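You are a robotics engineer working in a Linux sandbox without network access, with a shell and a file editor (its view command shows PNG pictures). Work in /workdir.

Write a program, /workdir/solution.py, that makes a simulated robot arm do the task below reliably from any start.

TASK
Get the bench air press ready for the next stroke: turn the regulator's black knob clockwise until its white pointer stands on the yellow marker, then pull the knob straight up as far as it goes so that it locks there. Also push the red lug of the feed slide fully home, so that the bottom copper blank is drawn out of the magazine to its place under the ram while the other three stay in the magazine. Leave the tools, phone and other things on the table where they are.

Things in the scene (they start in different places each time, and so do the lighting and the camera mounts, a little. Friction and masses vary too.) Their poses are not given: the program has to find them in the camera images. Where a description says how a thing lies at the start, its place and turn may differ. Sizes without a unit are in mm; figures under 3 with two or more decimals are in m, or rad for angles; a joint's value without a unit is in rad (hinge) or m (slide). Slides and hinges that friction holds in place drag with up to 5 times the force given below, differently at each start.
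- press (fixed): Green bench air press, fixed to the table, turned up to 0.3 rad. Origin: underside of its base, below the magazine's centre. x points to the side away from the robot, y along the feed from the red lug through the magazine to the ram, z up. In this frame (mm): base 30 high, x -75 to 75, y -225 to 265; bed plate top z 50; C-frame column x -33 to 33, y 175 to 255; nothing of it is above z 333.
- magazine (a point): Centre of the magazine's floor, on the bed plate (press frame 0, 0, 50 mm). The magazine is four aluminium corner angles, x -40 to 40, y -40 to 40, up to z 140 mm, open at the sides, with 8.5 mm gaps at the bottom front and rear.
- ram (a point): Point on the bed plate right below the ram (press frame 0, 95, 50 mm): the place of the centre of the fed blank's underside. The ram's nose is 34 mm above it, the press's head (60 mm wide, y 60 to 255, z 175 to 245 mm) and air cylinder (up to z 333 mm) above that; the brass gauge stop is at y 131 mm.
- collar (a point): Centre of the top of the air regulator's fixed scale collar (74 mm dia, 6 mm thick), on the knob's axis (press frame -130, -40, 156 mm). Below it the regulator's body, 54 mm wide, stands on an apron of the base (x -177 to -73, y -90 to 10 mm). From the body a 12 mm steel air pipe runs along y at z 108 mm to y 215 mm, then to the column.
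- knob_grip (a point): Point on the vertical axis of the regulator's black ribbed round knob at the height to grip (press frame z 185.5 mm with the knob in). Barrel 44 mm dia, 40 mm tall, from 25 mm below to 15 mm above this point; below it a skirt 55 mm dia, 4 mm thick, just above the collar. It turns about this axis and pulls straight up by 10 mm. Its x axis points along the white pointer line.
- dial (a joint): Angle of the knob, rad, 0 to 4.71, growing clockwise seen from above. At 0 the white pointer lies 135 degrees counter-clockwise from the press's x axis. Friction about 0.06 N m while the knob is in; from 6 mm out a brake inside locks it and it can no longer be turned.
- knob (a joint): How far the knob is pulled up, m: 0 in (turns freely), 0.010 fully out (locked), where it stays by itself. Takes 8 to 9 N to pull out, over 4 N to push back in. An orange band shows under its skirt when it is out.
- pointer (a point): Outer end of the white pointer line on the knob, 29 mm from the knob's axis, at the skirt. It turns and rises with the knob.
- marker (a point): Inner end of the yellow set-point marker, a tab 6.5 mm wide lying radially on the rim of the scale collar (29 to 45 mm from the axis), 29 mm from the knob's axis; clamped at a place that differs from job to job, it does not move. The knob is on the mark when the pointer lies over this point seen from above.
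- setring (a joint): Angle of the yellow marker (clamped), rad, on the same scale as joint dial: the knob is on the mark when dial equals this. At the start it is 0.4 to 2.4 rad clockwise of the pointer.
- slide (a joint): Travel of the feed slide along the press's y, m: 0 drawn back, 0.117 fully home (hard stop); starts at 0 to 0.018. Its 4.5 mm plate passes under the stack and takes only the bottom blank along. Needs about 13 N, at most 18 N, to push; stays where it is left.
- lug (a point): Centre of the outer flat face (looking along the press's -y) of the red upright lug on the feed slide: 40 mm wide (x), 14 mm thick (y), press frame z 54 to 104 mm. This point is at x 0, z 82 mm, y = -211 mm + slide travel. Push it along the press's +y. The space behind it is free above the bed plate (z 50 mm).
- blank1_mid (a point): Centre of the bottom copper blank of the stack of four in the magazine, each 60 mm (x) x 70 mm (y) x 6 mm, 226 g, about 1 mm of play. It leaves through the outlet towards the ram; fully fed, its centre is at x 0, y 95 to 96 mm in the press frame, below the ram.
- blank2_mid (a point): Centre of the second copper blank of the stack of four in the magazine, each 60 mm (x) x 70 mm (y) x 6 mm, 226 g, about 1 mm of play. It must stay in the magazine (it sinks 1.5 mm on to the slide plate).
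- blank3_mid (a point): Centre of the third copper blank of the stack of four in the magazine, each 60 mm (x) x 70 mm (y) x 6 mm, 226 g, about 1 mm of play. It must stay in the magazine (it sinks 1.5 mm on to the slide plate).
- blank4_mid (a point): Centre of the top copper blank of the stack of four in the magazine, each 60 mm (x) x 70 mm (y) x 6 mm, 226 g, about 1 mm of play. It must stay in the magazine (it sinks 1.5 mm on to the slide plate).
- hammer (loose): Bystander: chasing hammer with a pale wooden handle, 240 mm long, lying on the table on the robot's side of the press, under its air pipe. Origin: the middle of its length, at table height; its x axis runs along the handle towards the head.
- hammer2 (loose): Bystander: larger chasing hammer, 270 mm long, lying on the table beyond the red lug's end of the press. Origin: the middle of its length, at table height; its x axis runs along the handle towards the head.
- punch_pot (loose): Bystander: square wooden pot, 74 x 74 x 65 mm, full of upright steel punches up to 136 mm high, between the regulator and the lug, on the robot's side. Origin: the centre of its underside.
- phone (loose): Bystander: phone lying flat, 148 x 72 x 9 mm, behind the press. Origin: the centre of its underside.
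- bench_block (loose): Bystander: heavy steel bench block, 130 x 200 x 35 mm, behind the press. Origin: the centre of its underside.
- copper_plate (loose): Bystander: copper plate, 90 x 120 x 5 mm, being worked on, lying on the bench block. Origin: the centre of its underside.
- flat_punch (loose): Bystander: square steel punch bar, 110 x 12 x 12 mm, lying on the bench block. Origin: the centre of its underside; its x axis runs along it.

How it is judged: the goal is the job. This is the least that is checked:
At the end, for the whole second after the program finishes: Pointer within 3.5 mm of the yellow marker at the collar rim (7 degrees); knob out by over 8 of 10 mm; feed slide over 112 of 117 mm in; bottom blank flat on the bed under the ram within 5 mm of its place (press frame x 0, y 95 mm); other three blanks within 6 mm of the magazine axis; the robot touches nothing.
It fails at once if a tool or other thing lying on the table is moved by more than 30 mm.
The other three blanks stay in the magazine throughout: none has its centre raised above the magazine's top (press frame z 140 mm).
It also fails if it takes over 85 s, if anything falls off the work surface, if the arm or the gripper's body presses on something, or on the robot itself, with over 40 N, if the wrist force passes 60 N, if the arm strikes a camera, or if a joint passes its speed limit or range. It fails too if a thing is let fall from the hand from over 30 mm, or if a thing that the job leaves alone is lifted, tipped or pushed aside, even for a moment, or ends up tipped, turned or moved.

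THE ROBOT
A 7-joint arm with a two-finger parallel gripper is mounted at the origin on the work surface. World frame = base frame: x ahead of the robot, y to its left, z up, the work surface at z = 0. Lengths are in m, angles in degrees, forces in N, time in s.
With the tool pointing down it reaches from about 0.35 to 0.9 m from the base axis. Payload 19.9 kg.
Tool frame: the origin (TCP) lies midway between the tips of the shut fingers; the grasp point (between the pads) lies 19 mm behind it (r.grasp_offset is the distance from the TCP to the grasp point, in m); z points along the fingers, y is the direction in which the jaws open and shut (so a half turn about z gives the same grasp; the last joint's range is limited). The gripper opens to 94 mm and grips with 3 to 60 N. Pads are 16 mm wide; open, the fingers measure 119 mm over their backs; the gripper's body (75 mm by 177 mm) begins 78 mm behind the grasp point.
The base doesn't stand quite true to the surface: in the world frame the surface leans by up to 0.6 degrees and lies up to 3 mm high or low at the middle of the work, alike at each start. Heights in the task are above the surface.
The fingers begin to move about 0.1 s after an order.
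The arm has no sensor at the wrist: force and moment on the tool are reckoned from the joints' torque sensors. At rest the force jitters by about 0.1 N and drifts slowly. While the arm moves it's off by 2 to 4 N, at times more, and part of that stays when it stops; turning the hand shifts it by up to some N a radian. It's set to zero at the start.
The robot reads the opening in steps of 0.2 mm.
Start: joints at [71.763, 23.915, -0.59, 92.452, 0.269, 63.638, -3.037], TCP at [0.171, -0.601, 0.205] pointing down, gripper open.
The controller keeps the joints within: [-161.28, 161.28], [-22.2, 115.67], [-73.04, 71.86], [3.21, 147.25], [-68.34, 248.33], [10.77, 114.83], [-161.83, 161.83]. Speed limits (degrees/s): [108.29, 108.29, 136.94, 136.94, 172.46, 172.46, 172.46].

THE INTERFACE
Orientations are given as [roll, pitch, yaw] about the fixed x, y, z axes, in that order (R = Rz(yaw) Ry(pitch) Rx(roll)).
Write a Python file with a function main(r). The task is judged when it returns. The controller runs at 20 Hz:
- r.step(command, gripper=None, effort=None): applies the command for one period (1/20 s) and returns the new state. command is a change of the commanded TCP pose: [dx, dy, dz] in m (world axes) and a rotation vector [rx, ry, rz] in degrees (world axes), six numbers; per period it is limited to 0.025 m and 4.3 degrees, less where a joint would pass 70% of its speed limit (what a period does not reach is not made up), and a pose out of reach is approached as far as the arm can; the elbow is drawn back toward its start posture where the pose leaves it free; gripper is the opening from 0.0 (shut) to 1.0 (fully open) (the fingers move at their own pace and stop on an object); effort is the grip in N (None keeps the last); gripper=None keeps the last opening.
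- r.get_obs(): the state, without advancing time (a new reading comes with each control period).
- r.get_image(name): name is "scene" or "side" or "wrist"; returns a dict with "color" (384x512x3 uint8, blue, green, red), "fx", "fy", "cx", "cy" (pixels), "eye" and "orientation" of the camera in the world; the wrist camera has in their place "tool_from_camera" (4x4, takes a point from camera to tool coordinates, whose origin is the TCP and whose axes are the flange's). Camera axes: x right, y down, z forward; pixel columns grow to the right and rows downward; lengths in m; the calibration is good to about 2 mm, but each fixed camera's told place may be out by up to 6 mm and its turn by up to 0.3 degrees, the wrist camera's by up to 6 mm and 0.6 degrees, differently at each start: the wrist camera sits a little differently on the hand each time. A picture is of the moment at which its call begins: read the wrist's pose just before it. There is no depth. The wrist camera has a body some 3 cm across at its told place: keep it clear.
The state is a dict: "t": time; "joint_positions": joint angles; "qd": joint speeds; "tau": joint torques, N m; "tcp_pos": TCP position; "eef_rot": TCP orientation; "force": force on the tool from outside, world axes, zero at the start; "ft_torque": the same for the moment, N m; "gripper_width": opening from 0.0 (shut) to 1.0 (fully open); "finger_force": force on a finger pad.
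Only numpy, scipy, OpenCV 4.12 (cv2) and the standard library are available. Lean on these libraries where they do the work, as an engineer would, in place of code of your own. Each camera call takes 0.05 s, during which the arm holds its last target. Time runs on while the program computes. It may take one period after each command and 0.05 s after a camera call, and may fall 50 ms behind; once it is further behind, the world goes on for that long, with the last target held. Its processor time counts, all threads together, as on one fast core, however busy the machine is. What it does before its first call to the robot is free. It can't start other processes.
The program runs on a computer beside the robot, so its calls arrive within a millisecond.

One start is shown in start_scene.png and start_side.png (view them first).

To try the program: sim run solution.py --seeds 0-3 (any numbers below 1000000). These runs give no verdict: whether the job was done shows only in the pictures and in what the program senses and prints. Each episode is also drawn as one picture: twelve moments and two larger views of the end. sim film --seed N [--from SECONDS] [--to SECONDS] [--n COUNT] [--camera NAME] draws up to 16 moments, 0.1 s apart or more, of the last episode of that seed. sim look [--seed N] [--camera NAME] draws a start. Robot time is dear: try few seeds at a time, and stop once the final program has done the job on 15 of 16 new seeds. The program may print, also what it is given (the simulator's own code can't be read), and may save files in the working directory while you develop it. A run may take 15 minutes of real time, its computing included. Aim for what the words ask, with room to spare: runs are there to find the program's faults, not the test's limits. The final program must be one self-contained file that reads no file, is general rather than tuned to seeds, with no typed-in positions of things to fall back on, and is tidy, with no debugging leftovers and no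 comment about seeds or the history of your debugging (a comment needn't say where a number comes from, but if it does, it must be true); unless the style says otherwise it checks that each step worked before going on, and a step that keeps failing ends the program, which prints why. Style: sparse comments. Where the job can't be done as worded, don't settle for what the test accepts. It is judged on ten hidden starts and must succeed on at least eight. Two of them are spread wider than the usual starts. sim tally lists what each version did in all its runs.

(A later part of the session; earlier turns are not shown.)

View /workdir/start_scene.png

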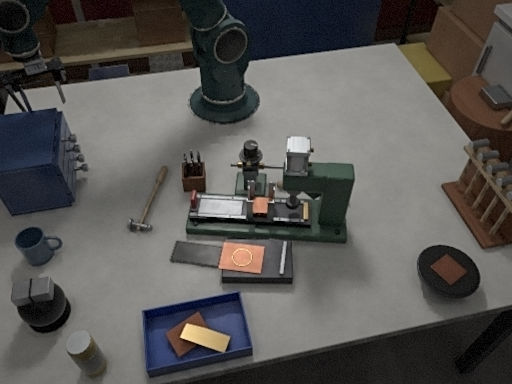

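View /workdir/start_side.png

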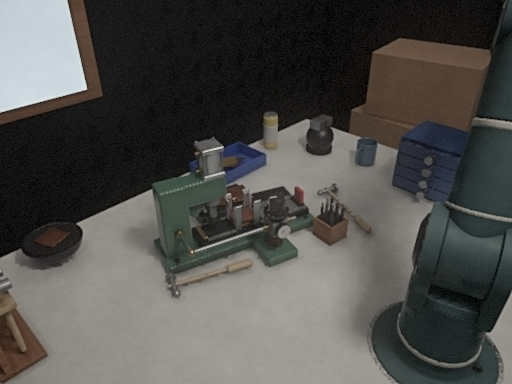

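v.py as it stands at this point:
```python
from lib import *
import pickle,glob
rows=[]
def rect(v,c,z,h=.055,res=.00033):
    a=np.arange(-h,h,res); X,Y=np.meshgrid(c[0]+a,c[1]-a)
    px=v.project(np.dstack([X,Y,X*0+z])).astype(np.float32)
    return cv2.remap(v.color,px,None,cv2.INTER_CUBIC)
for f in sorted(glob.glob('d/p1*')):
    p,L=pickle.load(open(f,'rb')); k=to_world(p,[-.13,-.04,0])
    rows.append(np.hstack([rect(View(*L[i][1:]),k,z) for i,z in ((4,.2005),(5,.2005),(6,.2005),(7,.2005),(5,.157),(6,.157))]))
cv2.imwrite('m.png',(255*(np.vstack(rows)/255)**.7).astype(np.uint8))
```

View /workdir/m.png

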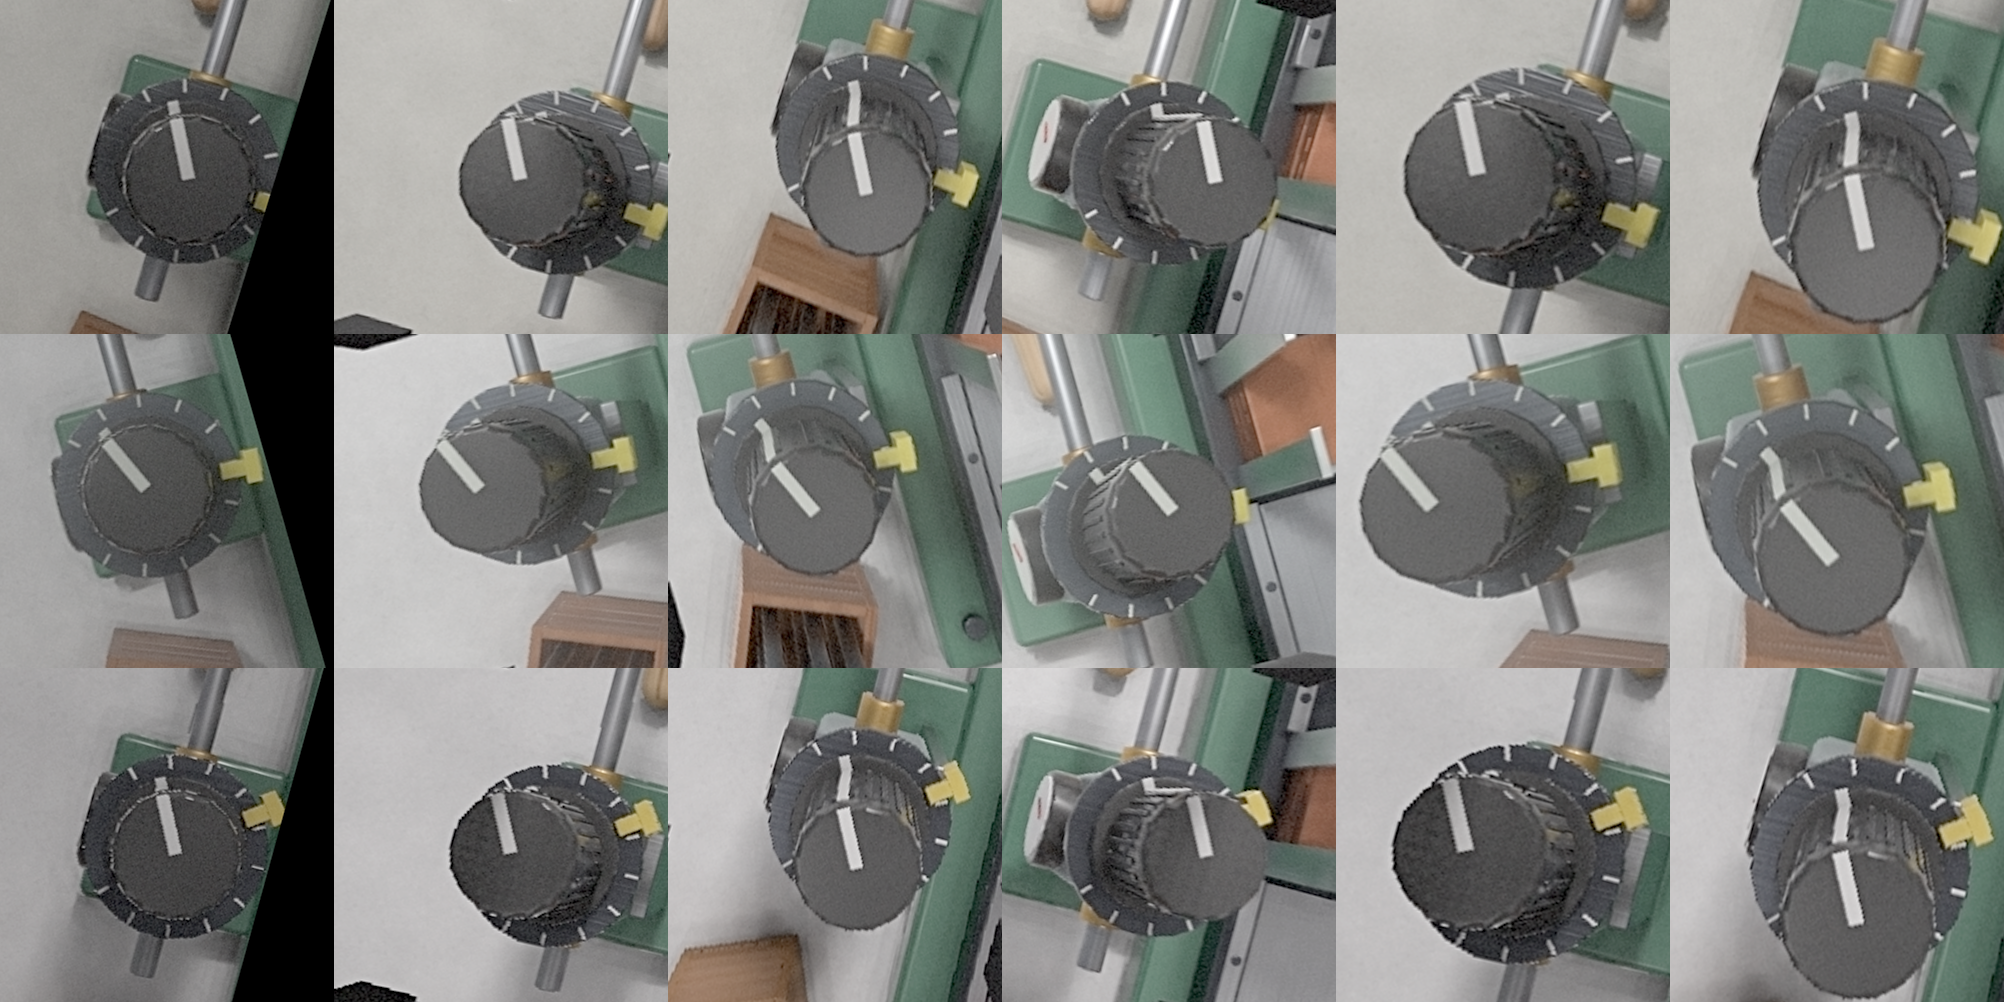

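```bash
cd /workdir; cat > solution.py <<'E'
"""Set and lock the air press's regulator, then push its feed slide home.

Lengths are in m. A press pose is (x, y, turn in rad); all other angles are in degrees.
"""
import cv2
import numpy as np
from scipy import ndimage, optimize, special
from scipy.spatial.transform import Rotation

DT = 0.05
OPENING = 0.094
TRAVEL_Z = 0.42
HOVER_Z = 0.25

KNOB_XY = np.array([-0.130, -0.040])
KNOB_TOP_Z = 0.2005
KNOB_GRIP_Z = 0.188
KNOB_DIAMETER = 0.044
KNOB_STROKE = 0.010
MARKER_Z = 0.158
LUG_TOP_Z = 0.104
LUG_PUSH_Z = 0.078
LUG_THICKNESS = 0.014
LUG_HOME_Y = -0.094


class Failure(Exception):
    pass


def euler(angles):
    return Rotation.from_euler("xyz", angles, degrees=True).as_matrix()


def wrap(angle):
    return (angle + 180) % 360 - 180


def to_world(press, points):
    return np.asarray(points) @ euler([0, 0, np.degrees(press[2])]).T + [press[0], press[1], 0]


def to_press(press, points):
    return (np.asarray(points) - [press[0], press[1], 0]) @ euler([0, 0, np.degrees(press[2])])


def box_mm(xs, ys, zs):
    return np.array([[x, y, z] for x in xs for y in ys for z in zs]) / 1000


# Rough blocks of the press in drawing order, each with whether it is green.
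PRESS_BLOCKS = [
    (box_mm((-75, 75), (-225, 265), (0, 30)), 1),
    (box_mm((-177, -73), (-90, 10), (0, 20)), 1),
    (box_mm((-45, 45), (-215, 145), (30, 55)), 0),
    (box_mm((-40, 40), (-40, 40), (50, 110)), 0),
    (box_mm((-157, -103), (-67, -13), (70, 156)), 0),
    (box_mm((-33, 33), (175, 255), (30, 245)), 1),
    (box_mm((-30, 30), (60, 255), (175, 245)), 1),
    (box_mm((-30, 30), (65, 125), (245, 333)), 0),
]


class View:
    """A white-balanced picture and the pose of the camera that took it."""

    def __init__(self, image, obs, mount_shift):
        color = image["color"].astype(np.float32)
        pixels = color[::4, ::4].reshape(-1, 3)
        grey = pixels[(np.ptp(pixels, axis=1) < 0.25 * pixels.max(1)) & (pixels.min(1) > 40)]
        self.color = color / np.median(grey / grey.mean(1, keepdims=True), 0) if len(grey) else color
        self.focal = np.array([image["fx"], image["fy"]])
        self.centre = np.array([image["cx"], image["cy"]])
        if "tool_from_camera" in image:
            mount, tool = np.asarray(image["tool_from_camera"]), euler(obs["eef_rot"])
            self.rot = tool @ mount[:3, :3]
            self.eye = obs["tcp_pos"] + tool @ (mount[:3, 3] + mount_shift)
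        else:
            self.rot = euler(image["orientation"])
            self.eye = np.asarray(image["eye"])

    def project(self, points):
        p = (points - self.eye) @ self.rot
        return p[..., :2] / p[..., 2:] * self.focal + self.centre

    def at_height(self, pixels, z):
        rays = np.c_[(pixels - self.centre) / self.focal, np.ones(len(pixels))] @ self.rot.T
        return self.eye + rays * (z - self.eye[2]) / rays[:, 2:]

    def sample(self, grid):
        return cv2.remap(self.color, self.project(grid).astype(np.float32), None, cv2.INTER_LINEAR)

    def plan(self, xy, z, half, cell):
        """The picture laid on a level square around xy, and the world xy of its cells."""
        grid = square_grid(half, cell) + xy
        return self.sample(np.dstack([grid, np.full(grid.shape[:2], z)])), grid


def square_grid(half, cell):
    n = round(half / cell)
    steps = np.arange(-n, n + 1) * cell
    return np.dstack(np.meshgrid(steps, steps))


def largest_blob(mask):
    labels, count = ndimage.label(ndimage.binary_opening(mask, iterations=2))
    return labels == 1 + np.argmax(np.bincount(labels.ravel(), minlength=count + 2)[1:])


def green_overlap(press, view, green):
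    drawn = np.zeros_like(green)
    for corners, is_green in PRESS_BLOCKS:
        pixels = np.round(view.project(to_world(press, corners)) * 16).astype(np.int32)
        cv2.fillConvexPoly(drawn, cv2.convexHull(pixels), is_green, shift=4)
    return np.count_nonzero(drawn & green) / max(np.count_nonzero(drawn | green), 1)


def find_press(views):
    """Rough press pose, from its green outline in the fixed cameras."""
    greens, seen = [], []
    for view in views:
        b, g, r = cv2.split(cv2.GaussianBlur(view.color, (0, 0), 1))
        rows, cols = np.nonzero((g - r > 2 + 0.035 * g) & (g - b > 0.4 * (g - r)))
        spots = view.at_height(np.c_[cols, rows], 0.1)
        reach = np.hypot(spots[:, 0], spots[:, 1])
        near = (reach > 0.3) & (reach < 1.1) & (spots[:, 0] > 0.2)
        greens.append(np.zeros(g.shape, np.uint8))
        greens[-1][rows[near], cols[near]] = 1
        seen.extend(spots[near])
    if len(seen) < 500:
        return None
    x, y, _ = np.median(seen, 0)

    def cost(press):
        return -np.mean([green_overlap(press, view, green) for view, green in zip(views, greens)])

    fits = []
    for turn in (-0.3, 0, 0.3):
        start = np.array([x + 0.15 * np.sin(turn), y - 0.15 * np.cos(turn), turn])
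        simplex = start + np.vstack([np.zeros(3), np.diag([0.04, 0.04, 0.15])])
        options = {"initial_simplex": simplex, "xatol": 1e-3, "fatol": 1e-3}
        fits.append(optimize.minimize(cost, start, method="Nelder-Mead", options=options))
    best = min(fits, key=lambda fit: fit.fun)
    return best.x if best.fun < -0.3 else None


def stripe(offsets, angle):
    """Brightness of the pointer line on the knob's top, at offsets from the axis."""
    along, across = np.moveaxis(offsets @ euler([0, 0, angle])[:2, :2], -1, 0)
    return special.expit(along / 0.0003) * special.expit((0.002 - np.abs(across)) / 0.0003)


def find_pointer(view, near, z=KNOB_TOP_Z):
    """World xy of the knob's axis and the heading of its pointer."""
    cell, radius = 0.001, 0.016
    color, grid = view.plan(near, z, 0.05, cell)
    grey, offsets = cv2.GaussianBlur(color.min(2), (0, 0), 0.7), square_grid(radius, cell)
    disc = (np.linalg.norm(offsets, axis=2) <= radius).astype(np.float32)
    matches = []
    for angle in range(0, 360, 8):
        template = stripe(offsets, angle).astype(np.float32)
        scores = cv2.matchTemplate(grey, template, cv2.TM_CCOEFF_NORMED, mask=disc)
        _, score, _, (col, row) = cv2.minMaxLoc(np.where(np.abs(scores) <= 1, scores, 0))
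        matches.append((score, *(grid[row, col] + radius), angle))
    _, x, y, angle = max(matches)

    color, grid = view.plan([x, y], z, radius, 0.0003)
    inside = np.linalg.norm(grid - [x, y], axis=2) <= radius
    grey, spots = color.mean(2)[inside], grid[inside]
    fit = optimize.least_squares(lambda p: p[3] + p[4] * stripe(spots - p[:2], p[2]) - grey,
                                 [x, y, angle, np.median(grey), np.ptp(grey)], x_scale="jac")
    if fit.x[4] < 15 or np.var(fit.fun) > 0.5 * np.var(grey):
        return None
    return fit.x[:2], fit.x[2]


def find_marker(view, axis):
    """Heading of the yellow marker, in a view down the knob's axis."""
    cell = 0.0004
    color, grid = view.plan(axis, MARKER_Z, 0.05, cell)
    b, g, r = cv2.split(cv2.GaussianBlur(color, (0, 0), 1))
    radius = np.linalg.norm(grid - axis, axis=2)
    yellow = (g - b > 8 + 0.2 * g) & (np.abs(r - g) < 0.45 * (g - b))
    blob = largest_blob(yellow & (radius > 0.029) & (radius < 0.037))
    if not 20e-6 < blob.sum() * cell ** 2 < 110e-6:
        return None
    x, y = np.average(grid[blob] - axis, axis=0, weights=(g - b)[blob])
    return np.degrees(np.arctan2(y, x))


def find_dial(view, near, z):
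    """Headings of the pointer and the marker."""
    pointer = find_pointer(view, near, z)
    marker = None if pointer is None else find_marker(view, pointer[0])
    return None if marker is None else (pointer[1], marker)


def find_lug(view, near):
    """World xy of the middle of the red lug, in a view from straight above it."""
    cell = 0.0005
    color, grid = view.plan(near, LUG_TOP_Z, 0.04, cell)
    b, g, r = cv2.split(cv2.GaussianBlur(color, (0, 0), 1))
    blob = largest_blob((r - g > 8 + 0.2 * r) & (g - b < 0.25 * (r - g)))
    if not 300e-6 < blob.sum() * cell ** 2 < 1100e-6:
        return None
    return grid[blob].mean(0)


def copper_share(view, press, y, z):
    """How much of a blank's outline, centred at y in the press frame, looks like copper."""
    grid = square_grid(0.026, 0.002) + [0, y]
    b, g, r = cv2.split(view.sample(to_world(press, np.dstack([grid, np.full(grid.shape[:2], z)]))))
    return np.mean((r - b > 6 + 0.15 * r) & (r - g > 0.4 * (r - b)))


class Arm:
    """Moves with the tool pointing down; a pose is (x, y, z, yaw)."""

    def __init__(self, r):
        self.r = r
        self.obs = r.get_obs()
        self.mount_shift = np.zeros(3)

    @property
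    def pose(self):
        return np.r_[self.obs["tcp_pos"], 90 + wrap(self.obs["eef_rot"][2] - 90)]

    def step(self, change, **grip):
        self.obs = self.r.step([*change[:3], 0, 0, change[3]], **grip)

    def wait(self, seconds, **grip):
        for _ in range(round(seconds / DT)):
            self.step(np.zeros(4), **grip)

    def jaws(self, width, effort=None):
        """Sets the opening and returns the width at which the fingers stopped."""
        self.wait(0.25, gripper=width / OPENING, effort=effort)
        for _ in range(20):
            before = self.obs["gripper_width"]
            self.wait(0.15)
            if abs(self.obs["gripper_width"] - before) < 0.004:
                break
        return self.obs["gripper_width"] * OPENING

    def glide(self, change, speed=0.15, turn_speed=55):
        seconds = max(np.linalg.norm(change[:3]) / speed, abs(change[3]) / turn_speed) + 0.3
        start_force = self.obs["force"]
        for share in np.diff(-np.cos(np.linspace(0, np.pi, int(seconds / DT) + 2)) / 2):
            self.step(share * np.asarray(change))
            if np.linalg.norm(self.obs["force"] - start_force) > 35:
                raise Failure(f"unexpected force on the hand at {self.pose.round(3)}")
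        self.wait(0.25)

    def move(self, xy, z, yaw, speed=0.15, tolerance=0.002):
        goal = np.r_[xy, z, yaw]
        for _ in range(4):
            self.glide(goal - self.pose, speed)
            miss = goal - self.pose
            if np.linalg.norm(miss[:3]) < tolerance and abs(miss[3]) < 1:
                return
        raise Failure(f"the arm cannot reach {goal.round(3)}")

    def rise(self, z):
        self.move(self.pose[:2], z, self.pose[3])

    def push(self, direction, distance, speed, limit, rest_force):
        """Advances until the opposing force passes the limit, and says whether it did."""
        for _ in range(round(distance / (speed * DT))):
            self.step(np.r_[direction * speed * DT, 0])
            if (rest_force - self.obs["force"]) @ direction > limit:
                return True
        return False

    def look(self, camera="wrist"):
        self.obs = self.r.get_obs()
        return View(self.r.get_image(camera), self.obs, self.mount_shift)

    def camera_over(self, xy, yaw):
        offset = euler([0, 0, yaw - self.pose[3]]) @ (self.look().eye - self.pose[:3])
        self.move(xy - offset[:2], HOVER_Z, yaw)


def see(what, finder):
    for _ in range(3):
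        found = finder()
        if found is not None:
            return found
    raise Failure(f"cannot find {what}")


def work_yaw(press):
    """Jaws along the feed, camera on the robot's side: room to turn clockwise."""
    return np.degrees(press[2]) + 180


def survey_knob(arm, press):
    """Finds the knob's axis. The camera's mounting error turns with the hand, so is solved too."""
    near = to_world(press, [*KNOB_XY, 0])[:2]
    yaws = work_yaw(press) - np.array([160, 80, 0])
    arm.rise(TRAVEL_Z)
    arm.move(near, TRAVEL_Z, yaws[0], speed=0.3)
    for _ in range(2):
        rows, seen = [], []
        for yaw in yaws:
            arm.move(near, HOVER_Z, yaw)
            seen.extend(see("the knob", lambda: find_pointer(arm.look(), near))[0])
            rows.extend(np.c_[np.eye(2), -euler(arm.obs["eef_rot"])[:2, :2]])
        fit = np.linalg.lstsq(rows, seen, rcond=None)[0]
        if np.abs(np.array(rows) @ fit - seen).max() < 0.001:
            arm.mount_shift[:2] = fit[2:]
            return fit[:2]
    raise Failure("the views of the knob disagree")


def read_dial(arm, press, axis, lift):
    arm.camera_over(axis, work_yaw(press))
    return see("the pointer and marker", lambda: find_dial(arm.look(), axis, KNOB_TOP_Z + lift))


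def grip_knob(arm, axis, yaw, lift):
    arm.wait(DT, gripper=0.07 / OPENING)
    arm.move(axis, HOVER_Z, yaw)
    arm.move(axis, KNOB_GRIP_Z + lift - arm.r.grasp_offset, yaw, speed=0.08, tolerance=0.0004)
    width = arm.jaws(0, effort=25)
    if abs(width - KNOB_DIAMETER) > 0.005:
        raise Failure(f"the fingers stopped at {width * 1000:.0f} mm, not on the knob")


def turn_knob(arm, axis, pointer, marker):
    """Turns the gripped knob on to the marker; returns where its axis then appears."""
    for _ in range(4):
        arm.glide([0, 0, 0, wrap(marker - pointer)], turn_speed=35)
        centre, pointer = see("the pointer", lambda: find_pointer(arm.look(), axis))
        if abs(wrap(marker - pointer)) < 1.5:
            return centre
    raise Failure("the knob does not follow the hand")


def pull_knob(arm, centre):
    """Pulls the knob to its stop, lets go, and returns its lift as measured by parallax."""
    arm.push(np.array([0, 0, 1]), KNOB_STROKE + 0.005, 0.006, 18, arm.obs["force"])
    arm.jaws(0.07)
    eye = arm.look().eye
    seen, _ = see("the knob", lambda: find_pointer(arm.look(), centre))
    return (eye[2] - KNOB_TOP_Z) * (1 - np.linalg.norm(centre - eye[:2]) / np.linalg.norm(seen - eye[:2]))


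def set_regulator(arm, press, axis):
    lift = 0
    pointer, marker = read_dial(arm, press, axis, lift)
    for attempt in range(2):
        grip_knob(arm, axis, work_yaw(press), lift)
        if attempt:
            arm.push(np.array([0, 0, -1]), lift + 0.001, 0.006, 14, arm.obs["force"])
        lift = pull_knob(arm, turn_knob(arm, axis, pointer, marker))
        arm.rise(HOVER_Z)
        pointer, marker = read_dial(arm, press, axis, lift)
        error = wrap(pointer - marker)
        print(f"knob: {error:+.1f} degrees off the marker, {lift * 1000:.1f} mm out")
        if abs(error) < 4 and lift > KNOB_STROKE - 0.0015:
            return
    raise Failure("the knob is not locked on the marker")


def locate_lug(arm, press, y):
    near = to_world(press, [0, y, 0])[:2]
    arm.camera_over(near, work_yaw(press))
    return see("the red lug", lambda: find_lug(arm.look(), near))


def refine_press(axis, lug):
    """The press pose that has the knob at its axis and the lug on the feed line."""
    dx, dy = lug - axis
    turn = np.arctan2(dy, dx) + np.arccos(-KNOB_XY[0] / np.hypot(dx, dy))
    return np.r_[to_world([*axis, turn], [*-KNOB_XY, 0])[:2], turn]


def feed_blank(arm, press, axis):
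    lug = locate_lug(arm, press, -0.195)
    press = refine_press(axis, lug)
    feed, yaw = euler([0, 0, np.degrees(press[2])])[:, 1], work_yaw(press)
    face = to_press(press, [*lug, 0])[1] - LUG_THICKNESS / 2
    for _ in range(2):
        behind = to_world(press, [0, face - 0.025, 0])[:2]
        arm.wait(DT, gripper=0, effort=60)
        arm.move(behind, HOVER_Z, yaw)
        arm.move(behind, LUG_PUSH_Z, yaw, speed=0.1)
        rest_force = arm.obs["force"]
        if not arm.push(feed, LUG_HOME_Y - face + 0.005, 0.03, 28, rest_force):
            arm.push(feed, 0.025, 0.006, 28, rest_force)
        arm.push(-feed, 0.015, 0.03, 28, rest_force)
        arm.rise(HOVER_Z)
        lug = locate_lug(arm, press, LUG_HOME_Y + LUG_THICKNESS / 2)
        face = to_press(press, [*lug, 0])[1] - LUG_THICKNESS / 2
        print(f"slide: {(LUG_HOME_Y - face) * 1000:+.1f} mm from home")
        if face > LUG_HOME_Y - 0.004:
            return press
    raise Failure("the slide does not go home")


def main(r):
    arm = Arm(r)
    try:
        press = see("the press", lambda: find_press([arm.look("scene"), arm.look("side")]))
        axis = survey_knob(arm, press)
        set_regulator(arm, press, axis)
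        press = feed_blank(arm, press, axis)
    except Failure as failure:
        print(f"stopped: {failure}")
E
cat > dbg_tail.py <<'E'

import pickle
_LOG={'img':[],'obs':[],'calls':[]}
def _wrapf(n):
    f=globals()[n]
    def g(*a,**k):
        o=f(*a,**k); _LOG['calls'].append((n,len(_LOG['img'])-1,len(_LOG['obs']),[x for x in a if not isinstance(x,(View,Arm,list))],o)); return o
    globals()[n]=g
for _n in 'find_press find_pointer find_marker find_lug survey_knob refine_press grip_knob turn_knob pull_knob copper_share'.split(): _wrapf(_n)
class _R:
    def __init__(s,r): s.r=r; s.grasp_offset=r.grasp_offset
    def get_obs(s): return s.r.get_obs()
    def step(s,c,**k):
        o=s.r.step(c,**k); _LOG['obs'].append((c,o)); return o
    def get_image(s,n):
        o=s.r.get_obs(); i=s.r.get_image(n); _LOG['img'].append((n,i,o)); return i
_main=main
def main(r):
    R=_R(r)
    try: _main(R)
    finally:
        for n in('scene','side','wrist'): R.get_image(n)
        f='d/run_%d.pkl'%(int(_LOG['img'][0][1]['color'].sum())%1000000); print(f)
        pickle.dump(_LOG,open(f,'wb'))
E
cat > v.py <<'E'
from solution import *
import pickle,glob,time
np.set_printoptions(precision=4,suppress=True,linewidth=200)
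for f in sorted(glob.glob('d/p1*')):
    p,L=pickle.load(open(f,'rb')); k=to_world(p,[-.13,-.04,0])[:2]
    V=[View(l[1],l[2],np.zeros(3)) for l in L]
    print('press',p,find_press(V[:2]))
    rows=[];seen=[]
    for i in (4,5,6,7):
        t=time.time();o=find_pointer(V[i],k);print(o,time.time()-t, find_marker(V[i],o[0]) if i==4 else '')
        if i>4: seen.extend(o[0]); rows.extend(np.c_[np.eye(2), -euler(L[i][2]["eef_rot"])[:2, :2]])
    fit=np.linalg.lstsq(rows,seen,rcond=None)[0];print(fit,(np.array(rows)@fit-seen)*1e3)
    lug=find_lug(View(L[3][1],L[3][2],np.r_[fit[2:],0]),to_world(p,[0,-.195,0])[:2]); q=refine_press(fit[:2],lug);print(q,to_press(q,[*lug,0]))
E
python3 v.py
```

```text
press [ 0.5688  0.106  -0.2989] [ 0.5697  0.106  -0.303 ]
(array([0.4398, 0.1022]), np.float64(101.72998782356125)) 0.15166282653808594 -21.652632881701717
(array([0.4391, 0.102 ]), np.float64(102.1409436228342)) 0.13539505004882812 
(array([0.4431, 0.0971]), np.float64(101.74977637246742)) 0.14867568016052246 
(array([0.4481, 0.101 ]), np.float64(101.59289379120027)) 0.14139676094055176 
[ 0.4436  0.1015  0.0044 -0.0008] [ 0.      0.0015  0.0014 -0.0015 -0.0015  0.    ]
[ 0.5796  0.1035 -0.2842] [ 0.     -0.1887  0.    ]
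press [0.5803 0.0873 0.2799] [0.5795 0.0876 0.282 ]
(array([0.4593, 0.017 ]), np.float64(129.93115209739665)) 0.13709473609924316 10.734037936282903
(array([0.4593, 0.0168]), np.float64(129.99036269008948)) 0.13921332359313965 
(array([0.4599, 0.0088]), np.float64(129.8615804537835)) 0.135575532913208 
(array([0.4677, 0.0093]), np.float64(129.6147016286894)) 0.1367049217224121 
[0.4635 0.013  0.003  0.0047] [ 0.0145 -0.0304 -0.0449  0.0159  0.0304  0.0145]
[0.5776 0.0872 0.2777] [-0.     -0.1921  0.    ]
press [ 0.5871  0.1034 -0.2672] [ 0.5869  0.1035 -0.2621]
(array([0.454 , 0.0928]), np.float64(102.79844149763474)) 0.13497042655944824 21.048820802906864
(array([0.4544, 0.0932]), np.float64(102.89222244067197)) 0.13410043716430664 
(array([0.4584, 0.0881]), np.float64(103.08889272625007)) 0.13053131103515625 
(array([0.4636, 0.092 ]), np.float64(102.50362458126084)) 0.14211225509643555 
[ 0.459   0.0926  0.0046 -0.0006] [ 0.0038  0.0276  0.0238 -0.0315 -0.0276  0.0038]
[ 0.5948  0.1005 -0.2406] [ 0.    -0.192  0.   ]
```

```bash
cd /workdir; cat solution.py dbg_tail.py > dbg.py; sim run dbg.py --seeds 0; cat > an.py <<'E'
import pickle,sys,numpy as np
np.set_printoptions(precision=4,suppress=True,linewidth=200)
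L=pickle.load(open(sys.argv[1],'rb'))
for c in L['calls']: print(c[0],c[1],round(L['obs'][max(c[2]-1,0)][1]['t'],2),c[4])
for i,(c,o) in enumerate(L['obs']):
    if o['tcp_pos'][2]<0.19 and (i%4==0 or np.linalg.norm(o['force']-L['obs'][i-1][1]['force'])>2): print(round(o['t'],2),(o['tcp_pos']*1e3).round(1),o['eef_rot'].round(1),o['force'].round(1),round(o['ft_torque'][2],2),round(o['gripper_width']*94,1),round(o['finger_force'],1))
E
python3 an.py $(ls -t d/run*|head -1)
```

```text
seed 0: ran (44.3 s, 0.7 s of it while the program computed)
  peaks (forces smoothed over 0.04 s; joint_speed as a share of its limit): {'wrist_N': 31.09, 'joint_speed': 0.44}
  printed:
    knob: -0.6 degrees off the marker, 10.4 mm out
    slide: -0.7 mm from home
    d/run_743606.pkl
seed 0 drawn, picture: /workdir/pics/film_6_0.png
1 run
find_press 1 0.24 [ 0.5697  0.106  -0.303 ]
find_pointer 2 6.99 (array([0.4392, 0.1006]), np.float64(102.07639657923765))
find_pointer 3 9.18 (array([0.4438, 0.097 ]), np.float64(101.91464665670519))
find_pointer 4 11.36 (array([0.448 , 0.1008]), np.float64(101.48763455200711))
survey_knob 4 11.36 [0.4436 0.1015]
find_pointer 6 12.73 (array([0.4427, 0.1015]), np.float64(101.77545533330124))
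find_marker 6 12.73 -22.76304781377374
grip_knob 6 16.99 None
find_pointer 7 21.14 (array([0.4442, 0.1004]), np.float64(338.2152535790148))
turn_knob 7 21.14 [0.4442 0.1004]
find_pointer 9 23.77 (array([0.4401, 0.096 ]), np.float64(338.34760115868966))
pull_knob 9 23.77 0.010385252231897808
find_pointer 11 27.9 (array([0.4431, 0.101 ]), np.float64(337.43089333357665))
find_marker 11 27.9 -21.941894164537075
find_lug 13 29.95 [ 0.5244 -0.0792]
refine_press 13 29.95 [ 0.5796  0.1018 -0.2962]
find_lug 15 42.8 [0.5542 0.0194]
15.04 [443.2 101.5 184.6] [-180.    -0.   162.6] [-5.8 -9.  -0.2] 0.01 70.0 0.0
15.24 [443.2 101.6 172.8] [-180.    -0.   162.7] [-5.7 -9.3  0.5] 0.01 70.0 0.0
15.44 [443.2 101.6 168.9] [-180.    -0.   162.7] [-6.1 -9.8 -0.3] 0.02 70.0 0.0
15.64 [443.4 101.7 169.5] [180.    0.  162.7] [ -5.6 -10.   -0.4] 0.03 70.0 0.0
15.84 [443.4 101.6 169.3] [180.    0.  162.6] [-5.8 -9.8 -0.5] 0.04 70.0 0.0
16.04 [443.4 101.5 169. ] [-180.     0.   162.6] [-5.8 -9.6 -0.4] 0.02 70.0 0.0
16.24 [443.4 101.5 168.9] [-180.     0.   162.6] [-6.  -9.5 -0.4] 0.02 70.0 0.0
16.44 [443.4 101.5 168.9] [-180.     0.   162.6] [-6.  -9.5 -0.5] 0.02 68.2 0.0
16.64 [443.4 101.5 168.9] [-180.     0.   162.6] [-5.9 -9.4 -0.3] 0.02 53.3 0.0
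16.84 [443.4 101.5 169. ] [-180.     0.   162.6] [-5.9 -9.7 -0.2] 0.02 43.6 25.0
17.04 [443.4 101.5 169. ] [-180.     0.   162.6] [-6.3 -9.7  0.4] 0.04 43.6 25.0
17.24 [443.4 101.5 169. ] [-180.     0.   161.3] [-6.4 -9.7  0.4] 0.18 43.6 25.0
17.44 [443.4 101.5 169. ] [-180.     0.   158.5] [ -6.6 -10.7   0.2] 0.22 43.6 25.0
17.64 [443.4 101.5 169. ] [-180.     0.   154.1] [ -7.4 -10.1  -1.8] 0.22 43.6 25.0
17.84 [443.4 101.5 169. ] [-180.     0.   148.4] [-7.8 -6.9 -0.1] 0.16 43.6 25.0
18.04 [443.4 101.5 169. ] [-180.     0.   141.5] [-5.4 -6.8  1.2] 0.29 43.6 25.0
18.24 [443.4 101.6 169. ] [180.    0.  133.4] [-8.  -6.8 -0.3] 0.28 43.6 25.0
18.29 [443.4 101.6 169. ] [180.    0.  131.3] [-6.  -6.5 -0.2] 0.34 43.6 25.0
18.44 [443.5 101.6 169. ] [180.   -0.  124.5] [-6.9 -6.4  0.9] 0.39 43.6 25.0
18.64 [443.5 101.6 169. ] [180.  -0. 115.] [-7.2 -3.9 -0.1] 0.32 43.6 25.0
18.84 [443.5 101.6 169. ] [180.   -0.  105.1] [-6.9 -2.9 -0.9] 0.35 43.6 25.0
18.89 [443.5 101.7 169. ] [180.   -0.  102.6] [-5.1 -4.  -0.3] 0.42 43.6 25.0
19.04 [443.5 101.7 169. ] [180.   -0.   95.1] [-4.9 -3.4 -0.7] 0.42 43.6 25.0
19.24 [443.5 101.7 169. ] [180.   -0.   85.2] [-5.7  0.  -0.6] 0.32 43.6 25.0
19.44 [443.6 101.7 169. ] [180.   -0.   75.7] [-4.7 -0.4 -2. ] 0.38 43.6 25.0
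19.64 [443.6 101.7 169. ] [180.   -0.   66.8] [-3.1  2.  -0.2] 0.27 43.6 25.0
19.84 [443.6 101.7 169. ] [180.   -0.   58.8] [-3.1  1.3 -1.3] 0.33 43.6 25.0
20.04 [443.6 101.8 169. ] [180.   -0.   51.9] [-2.4  2.4 -0.7] 0.29 43.6 25.0
20.24 [443.7 101.8 169. ] [180.   -0.   46.2] [-1.7  1.8 -2. ] 0.29 43.6 25.0
20.44 [443.7 101.8 169. ] [-180.   -0.   42.] [-0.1  1.  -2.2] 0.27 43.6 25.0
20.64 [443.6 101.7 169. ] [-180.    -0.    39.2] [ 1.9  2.2 -3.7] 0.21 43.6 25.0
20.84 [443.6 101.7 169. ] [-180.    -0.    38.1] [ 2.5  3.6 -3.8] 0.23 43.6 25.0
21.04 [443.6 101.7 169. ] [-180.    -0.    38.1] [ 2.4  3.9 -3.9] 0.19 43.6 24.9
21.32 [443.5 101.7 169.1] [-180.    -0.    38.1] [  4.9   4.9 -13.5] 0.23 43.6 24.9
21.37 [443.5 101.7 169.3] [-180.    -0.    38.1] [  5.4   5.  -12.9] 0.22 43.6 24.9
21.57 [443.5 101.6 170.4] [-180.    -0.    38.1] [  5.7   5.4 -13.9] 0.22 43.6 24.9
21.77 [443.5 101.6 171.6] [-180.    -0.    38.1] [  5.9   5.7 -14. ] 0.19 43.6 24.9
21.97 [443.5 101.6 172.8] [-180.    -0.    38.1] [  5.4   5.6 -13.9] 0.21 43.6 24.9
22.17 [443.5 101.6 173.9] [-180.    -0.    38.1] [  5.2   5.3 -13.9] 0.21 43.6 24.9
22.37 [443.5 101.6 175.1] [-180.    -0.    38.1] [  5.3   6.  -14.1] 0.21 43.6 24.9
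22.57 [443.5 101.6 176.3] [-180.    -0.    38.1] [  5.5   5.4 -14.3] 0.21 43.6 24.9
22.77 [443.5 101.6 177.5] [-180.    -0.    38.1] [  5.4   5.4 -14.5] 0.2 43.6 24.9
22.97 [443.4 101.6 178.7] [-180.    -0.    38.1] [  5.3   5.1 -14.4] 0.21 43.6 24.9
23.07 [443.4 101.5 179.2] [-180.     0.    38.1] [  7.    4.3 -22.7] 0.19 43.6 24.9
23.12 [443.4 101.5 179.2] [-180.     0.    38.1] [  6.3   5.  -15.8] 0.19 43.6 25.0
23.17 [443.4 101.5 179.2] [-180.     0.    38.1] [  5.8   4.4 -15.8] 0.18 43.6 25.0
23.22 [443.3 101.3 179.3] [-180.     0.    38.1] [-2.1  0.9 -0.8] 0.08 45.6 0.0
23.37 [443.2 101.2 179.7] [-180.     0.    38.1] [-2.1  1.  -0.7] 0.08 56.3 0.0
23.57 [443.4 101.4 179.8] [-180.     0.    38.1] [-2.1  0.9 -0.8] 0.09 69.2 0.0
23.77 [443.4 101.4 179.8] [-180.     0.    38.1] [-2.3  0.6 -0.8] 0.09 70.0 0.0
24.15 [443.  101.4 189.8] [-180.     0.1   38.1] [-1.8  0.7 -1.3] 0.06 70.0 0.0
32.05 [ 514.8 -110.1  179.2] [-180.   -0.  163.] [-5.2 -8.4  0.6] -0.01 0.5 0.0
32.25 [ 514.7 -110.   152.9] [-180.   -0.  163.] [-5.2 -8.8 -0.3] 0.01 0.5 0.0
32.45 [ 514.7 -110.   127.7] [-180.   -0.  163.] [-5.2 -8.5 -1.5] 0.01 0.5 0.0
32.65 [ 514.6 -110.   105.8] [-180.   -0.  163.] [ -5.2 -10.8   0.7] 0.07 0.5 0.0
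32.85 [ 514.6 -110.    89.3] [-180.   -0.  163.] [-7.3 -8.7  0.8] -0.07 0.5 0.0
33.05 [ 514.6 -109.9   79.8] [-180.   -0.  163.] [-6.6 -8.5  1.3] -0.05 0.5 0.0
33.25 [ 514.7 -110.    78. ] [-180.    0.  163.] [-6.1 -8.3  1.2] -0.02 0.5 0.0
33.45 [ 514.8 -110.    78.4] [-180.    0.  163.] [-5.8 -8.1  1.2] -0.03 0.5 0.0
33.65 [ 516.6 -104.    78.2] [-180.    0.  163.] [-5.6 -8.4 -0.6] -0.01 0.5 0.0
33.85 [518.3 -98.1  78.1] [-180.    0.  163.] [-5.6 -9.2  0.2] 0.0 0.5 0.0
33.9 [518.7 -96.7  78.1] [-180.    0.  163.] [ -7.3 -14.6   1.5] 0.07 0.5 2.8
33.95 [519.1 -95.5  78.1] [-180.    0.  163.] [ -7.2 -12.6   1.7] 0.03 0.5 1.5
34.05 [519.9 -92.8  78.1] [-180.   -0.  163.] [ -7.3 -12.3   1.9] 0.03 0.5 1.5
34.2 [521.2 -88.5  78.1] [-180.   -0.  163.] [ -8.5 -14.1   3.5] 0.06 0.5 2.8
34.25 [521.6 -87.1  78.2] [-180.   -0.  163.] [ -8.9 -14.5   4.3] 0.08 0.5 2.8
34.45 [523.3 -81.5  78.2] [-180.   -0.  163.] [ -8.6 -15.1   4.4] 0.11 0.5 2.8
34.65 [525.  -75.8  78.2] [-180.   -0.  163.] [ -8.2 -14.    5.6] 0.08 0.5 2.8
34.85 [526.8 -70.1  78.2] [-180.   -0.  163.] [ -8.4 -14.3   5.1] 0.09 0.5 2.8
35.05 [528.5 -64.3  78.2] [-180.   -0.  163.] [ -8.1 -13.8   4. ] 0.09 0.5 2.8
35.25 [530.3 -58.6  78.2] [-180.   -0.  163.] [ -8.9 -14.2   4.7] 0.09 0.5 2.8
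35.45 [532.  -52.8  78.2] [-180.   -0.  163.] [ -8.8 -14.1   3.3] 0.08 0.5 2.6
35.65 [533.8 -47.   78.2] [-180.   -0.  163.] [ -8.3 -14.6   2.9] 0.09 0.5 2.6
35.85 [535.5 -41.3  78.1] [-180.   -0.  163.] [-10.2 -14.4   3.9] 0.02 0.5 2.6
36.05 [537.3 -35.5  78.1] [-180.   -0.  163.] [ -8.7 -14.4   5.4] 0.07 0.5 2.5
36.25 [539.  -29.8  78.1] [-180.   -0.  163.] [ -7.6 -13.5   4.6] 0.08 0.5 2.5
36.45 [540.8 -24.   78.1] [-180.   -0.  163.] [ -9.  -13.4   3.5] 0.03 0.5 2.5
36.55 [541.7 -21.1  78.1] [-180.   -0.  163.] [ -7.5 -12.    2.6] 0.04 0.5 1.7
36.65 [542.6 -18.2  78.1] [-180.   -0.  163.] [ -9.4 -12.7   3.1] 0.01 0.5 2.3
36.85 [544.4 -12.2  78.1] [-180.   -0.  163.] [ -8.6 -12.7   4.1] 0.05 0.5 2.2
37.05 [546.   -7.1  78.1] [180.  -0. 163.] [ -7.5 -12.    1.8] 0.07 0.5 2.0
37.25 [546.1  -6.7  78.1] [-180.   -0.  163.] [ -8.3 -12.9   3. ] 0.08 0.5 2.1
37.45 [546.5  -5.5  78.1] [-180.   -0.  163.] [ -8.2 -13.1   3.2] 0.12 0.5 2.1
37.65 [546.8  -4.3  78.1] [-180.   -0.  163.] [ -8.5 -13.5   3.3] 0.11 0.5 2.1
37.85 [547.2  -3.2  78.1] [-180.   -0.  163.] [ -8.6 -13.6   3.1] 0.1 0.5 2.1
38.05 [547.6  -2.   78.1] [-180.   -0.  163.] [ -9.1 -13.2   3.1] 0.08 0.5 2.1
38.25 [547.9  -0.9  78.1] [-180.   -0.  163.] [ -8.6 -14.    2.9] 0.14 0.5 2.1
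38.45 [548.3   0.3  78.1] [-180.   -0.  163.] [ -8.3 -13.7   2.9] 0.15 0.5 2.1
38.65 [548.6   1.4  78.1] [-180.   -0.  163.] [ -8.3 -13.1   2.1] 0.13 0.5 2.1
38.7 [548.7   1.6  78.1] [-180.   -0.  163.] [ -9.9 -17.2   4.3] 0.15 0.5 4.3
38.85 [548.7   1.6  78.1] [-179.9   -0.   163. ] [-11.7 -20.6   6.2] 0.17 0.5 6.1
39.05 [548.7   1.6  78.1] [-179.9   -0.   162.9] [-14.4 -26.1   9.6] 0.2 0.5 9.3
39.25 [548.7   1.7  78.1] [-179.8   -0.1  162.9] [-17.4 -31.6  12.6] 0.22 0.5 12.5
39.4 [548.6   1.5  78.1] [-179.8   -0.1  162.9] [ -8.8 -12.6   2.1] 0.13 0.5 2.3
39.45 [548.7   1.4  78.1] [-179.9   -0.   162.9] [-4.7 -9.5 -0.4] 0.07 0.5 0.0
39.65 [547.6  -2.8  78.2] [180.   0. 163.] [-4.8 -7.8  0.2] 0.02 0.5 0.0
39.85 [545.6  -8.9  78.1] [180.   0. 163.] [-4.8 -7.3  0.4] -0.01 0.5 0.0
40.05 [545.2  -8.9  85.8] [-180.   -0.  163.] [-5.2 -7.7 -1.9] 0.02 0.5 0.0
40.25 [545.4  -8.8 109.1] [-180.   -0.  163.] [ -5.8 -10.   -1.1] 0.05 0.5 0.0
40.3 [545.4  -8.8 116.8] [-180.   -0.  163.] [-6.2 -7.9 -0.9] -0.03 0.5 0.0
40.45 [545.5  -8.8 142.5] [180.   0. 163.] [-6.  -7.8 -0.2] -0.04 0.5 0.0
40.55 [545.5  -8.8 161.1] [180.   0. 163.] [-4.3 -7.7 -0.9] 0.01 0.5 0.0
40.65 [545.6  -8.8 179.9] [180.    0.1 163. ] [-5.6 -7.5  0.9] -0.05 0.5 0.0
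```

View /workdir/pics/film_6_0.png

```bash
cd /workdir; python3 -c "
import pickle,cv2,numpy as np
L=pickle.load(open('d/run_743606.pkl','rb'));I=[x[1]['color'] for x in L['img']]
z=lambda a:cv2.resize(a,(768,576),interpolation=cv2.INTER_CUBIC)
cv2.imwrite('m.png',np.vstack([np.hstack([I[i] for i in (6,7,9)]),np.hstack([I[i] for i in (11,13,15)]),np.hstack([z(I[16][100:250,200:400]),z(I[17][140:290,120:320])])]))"
```

View /workdir/m.png

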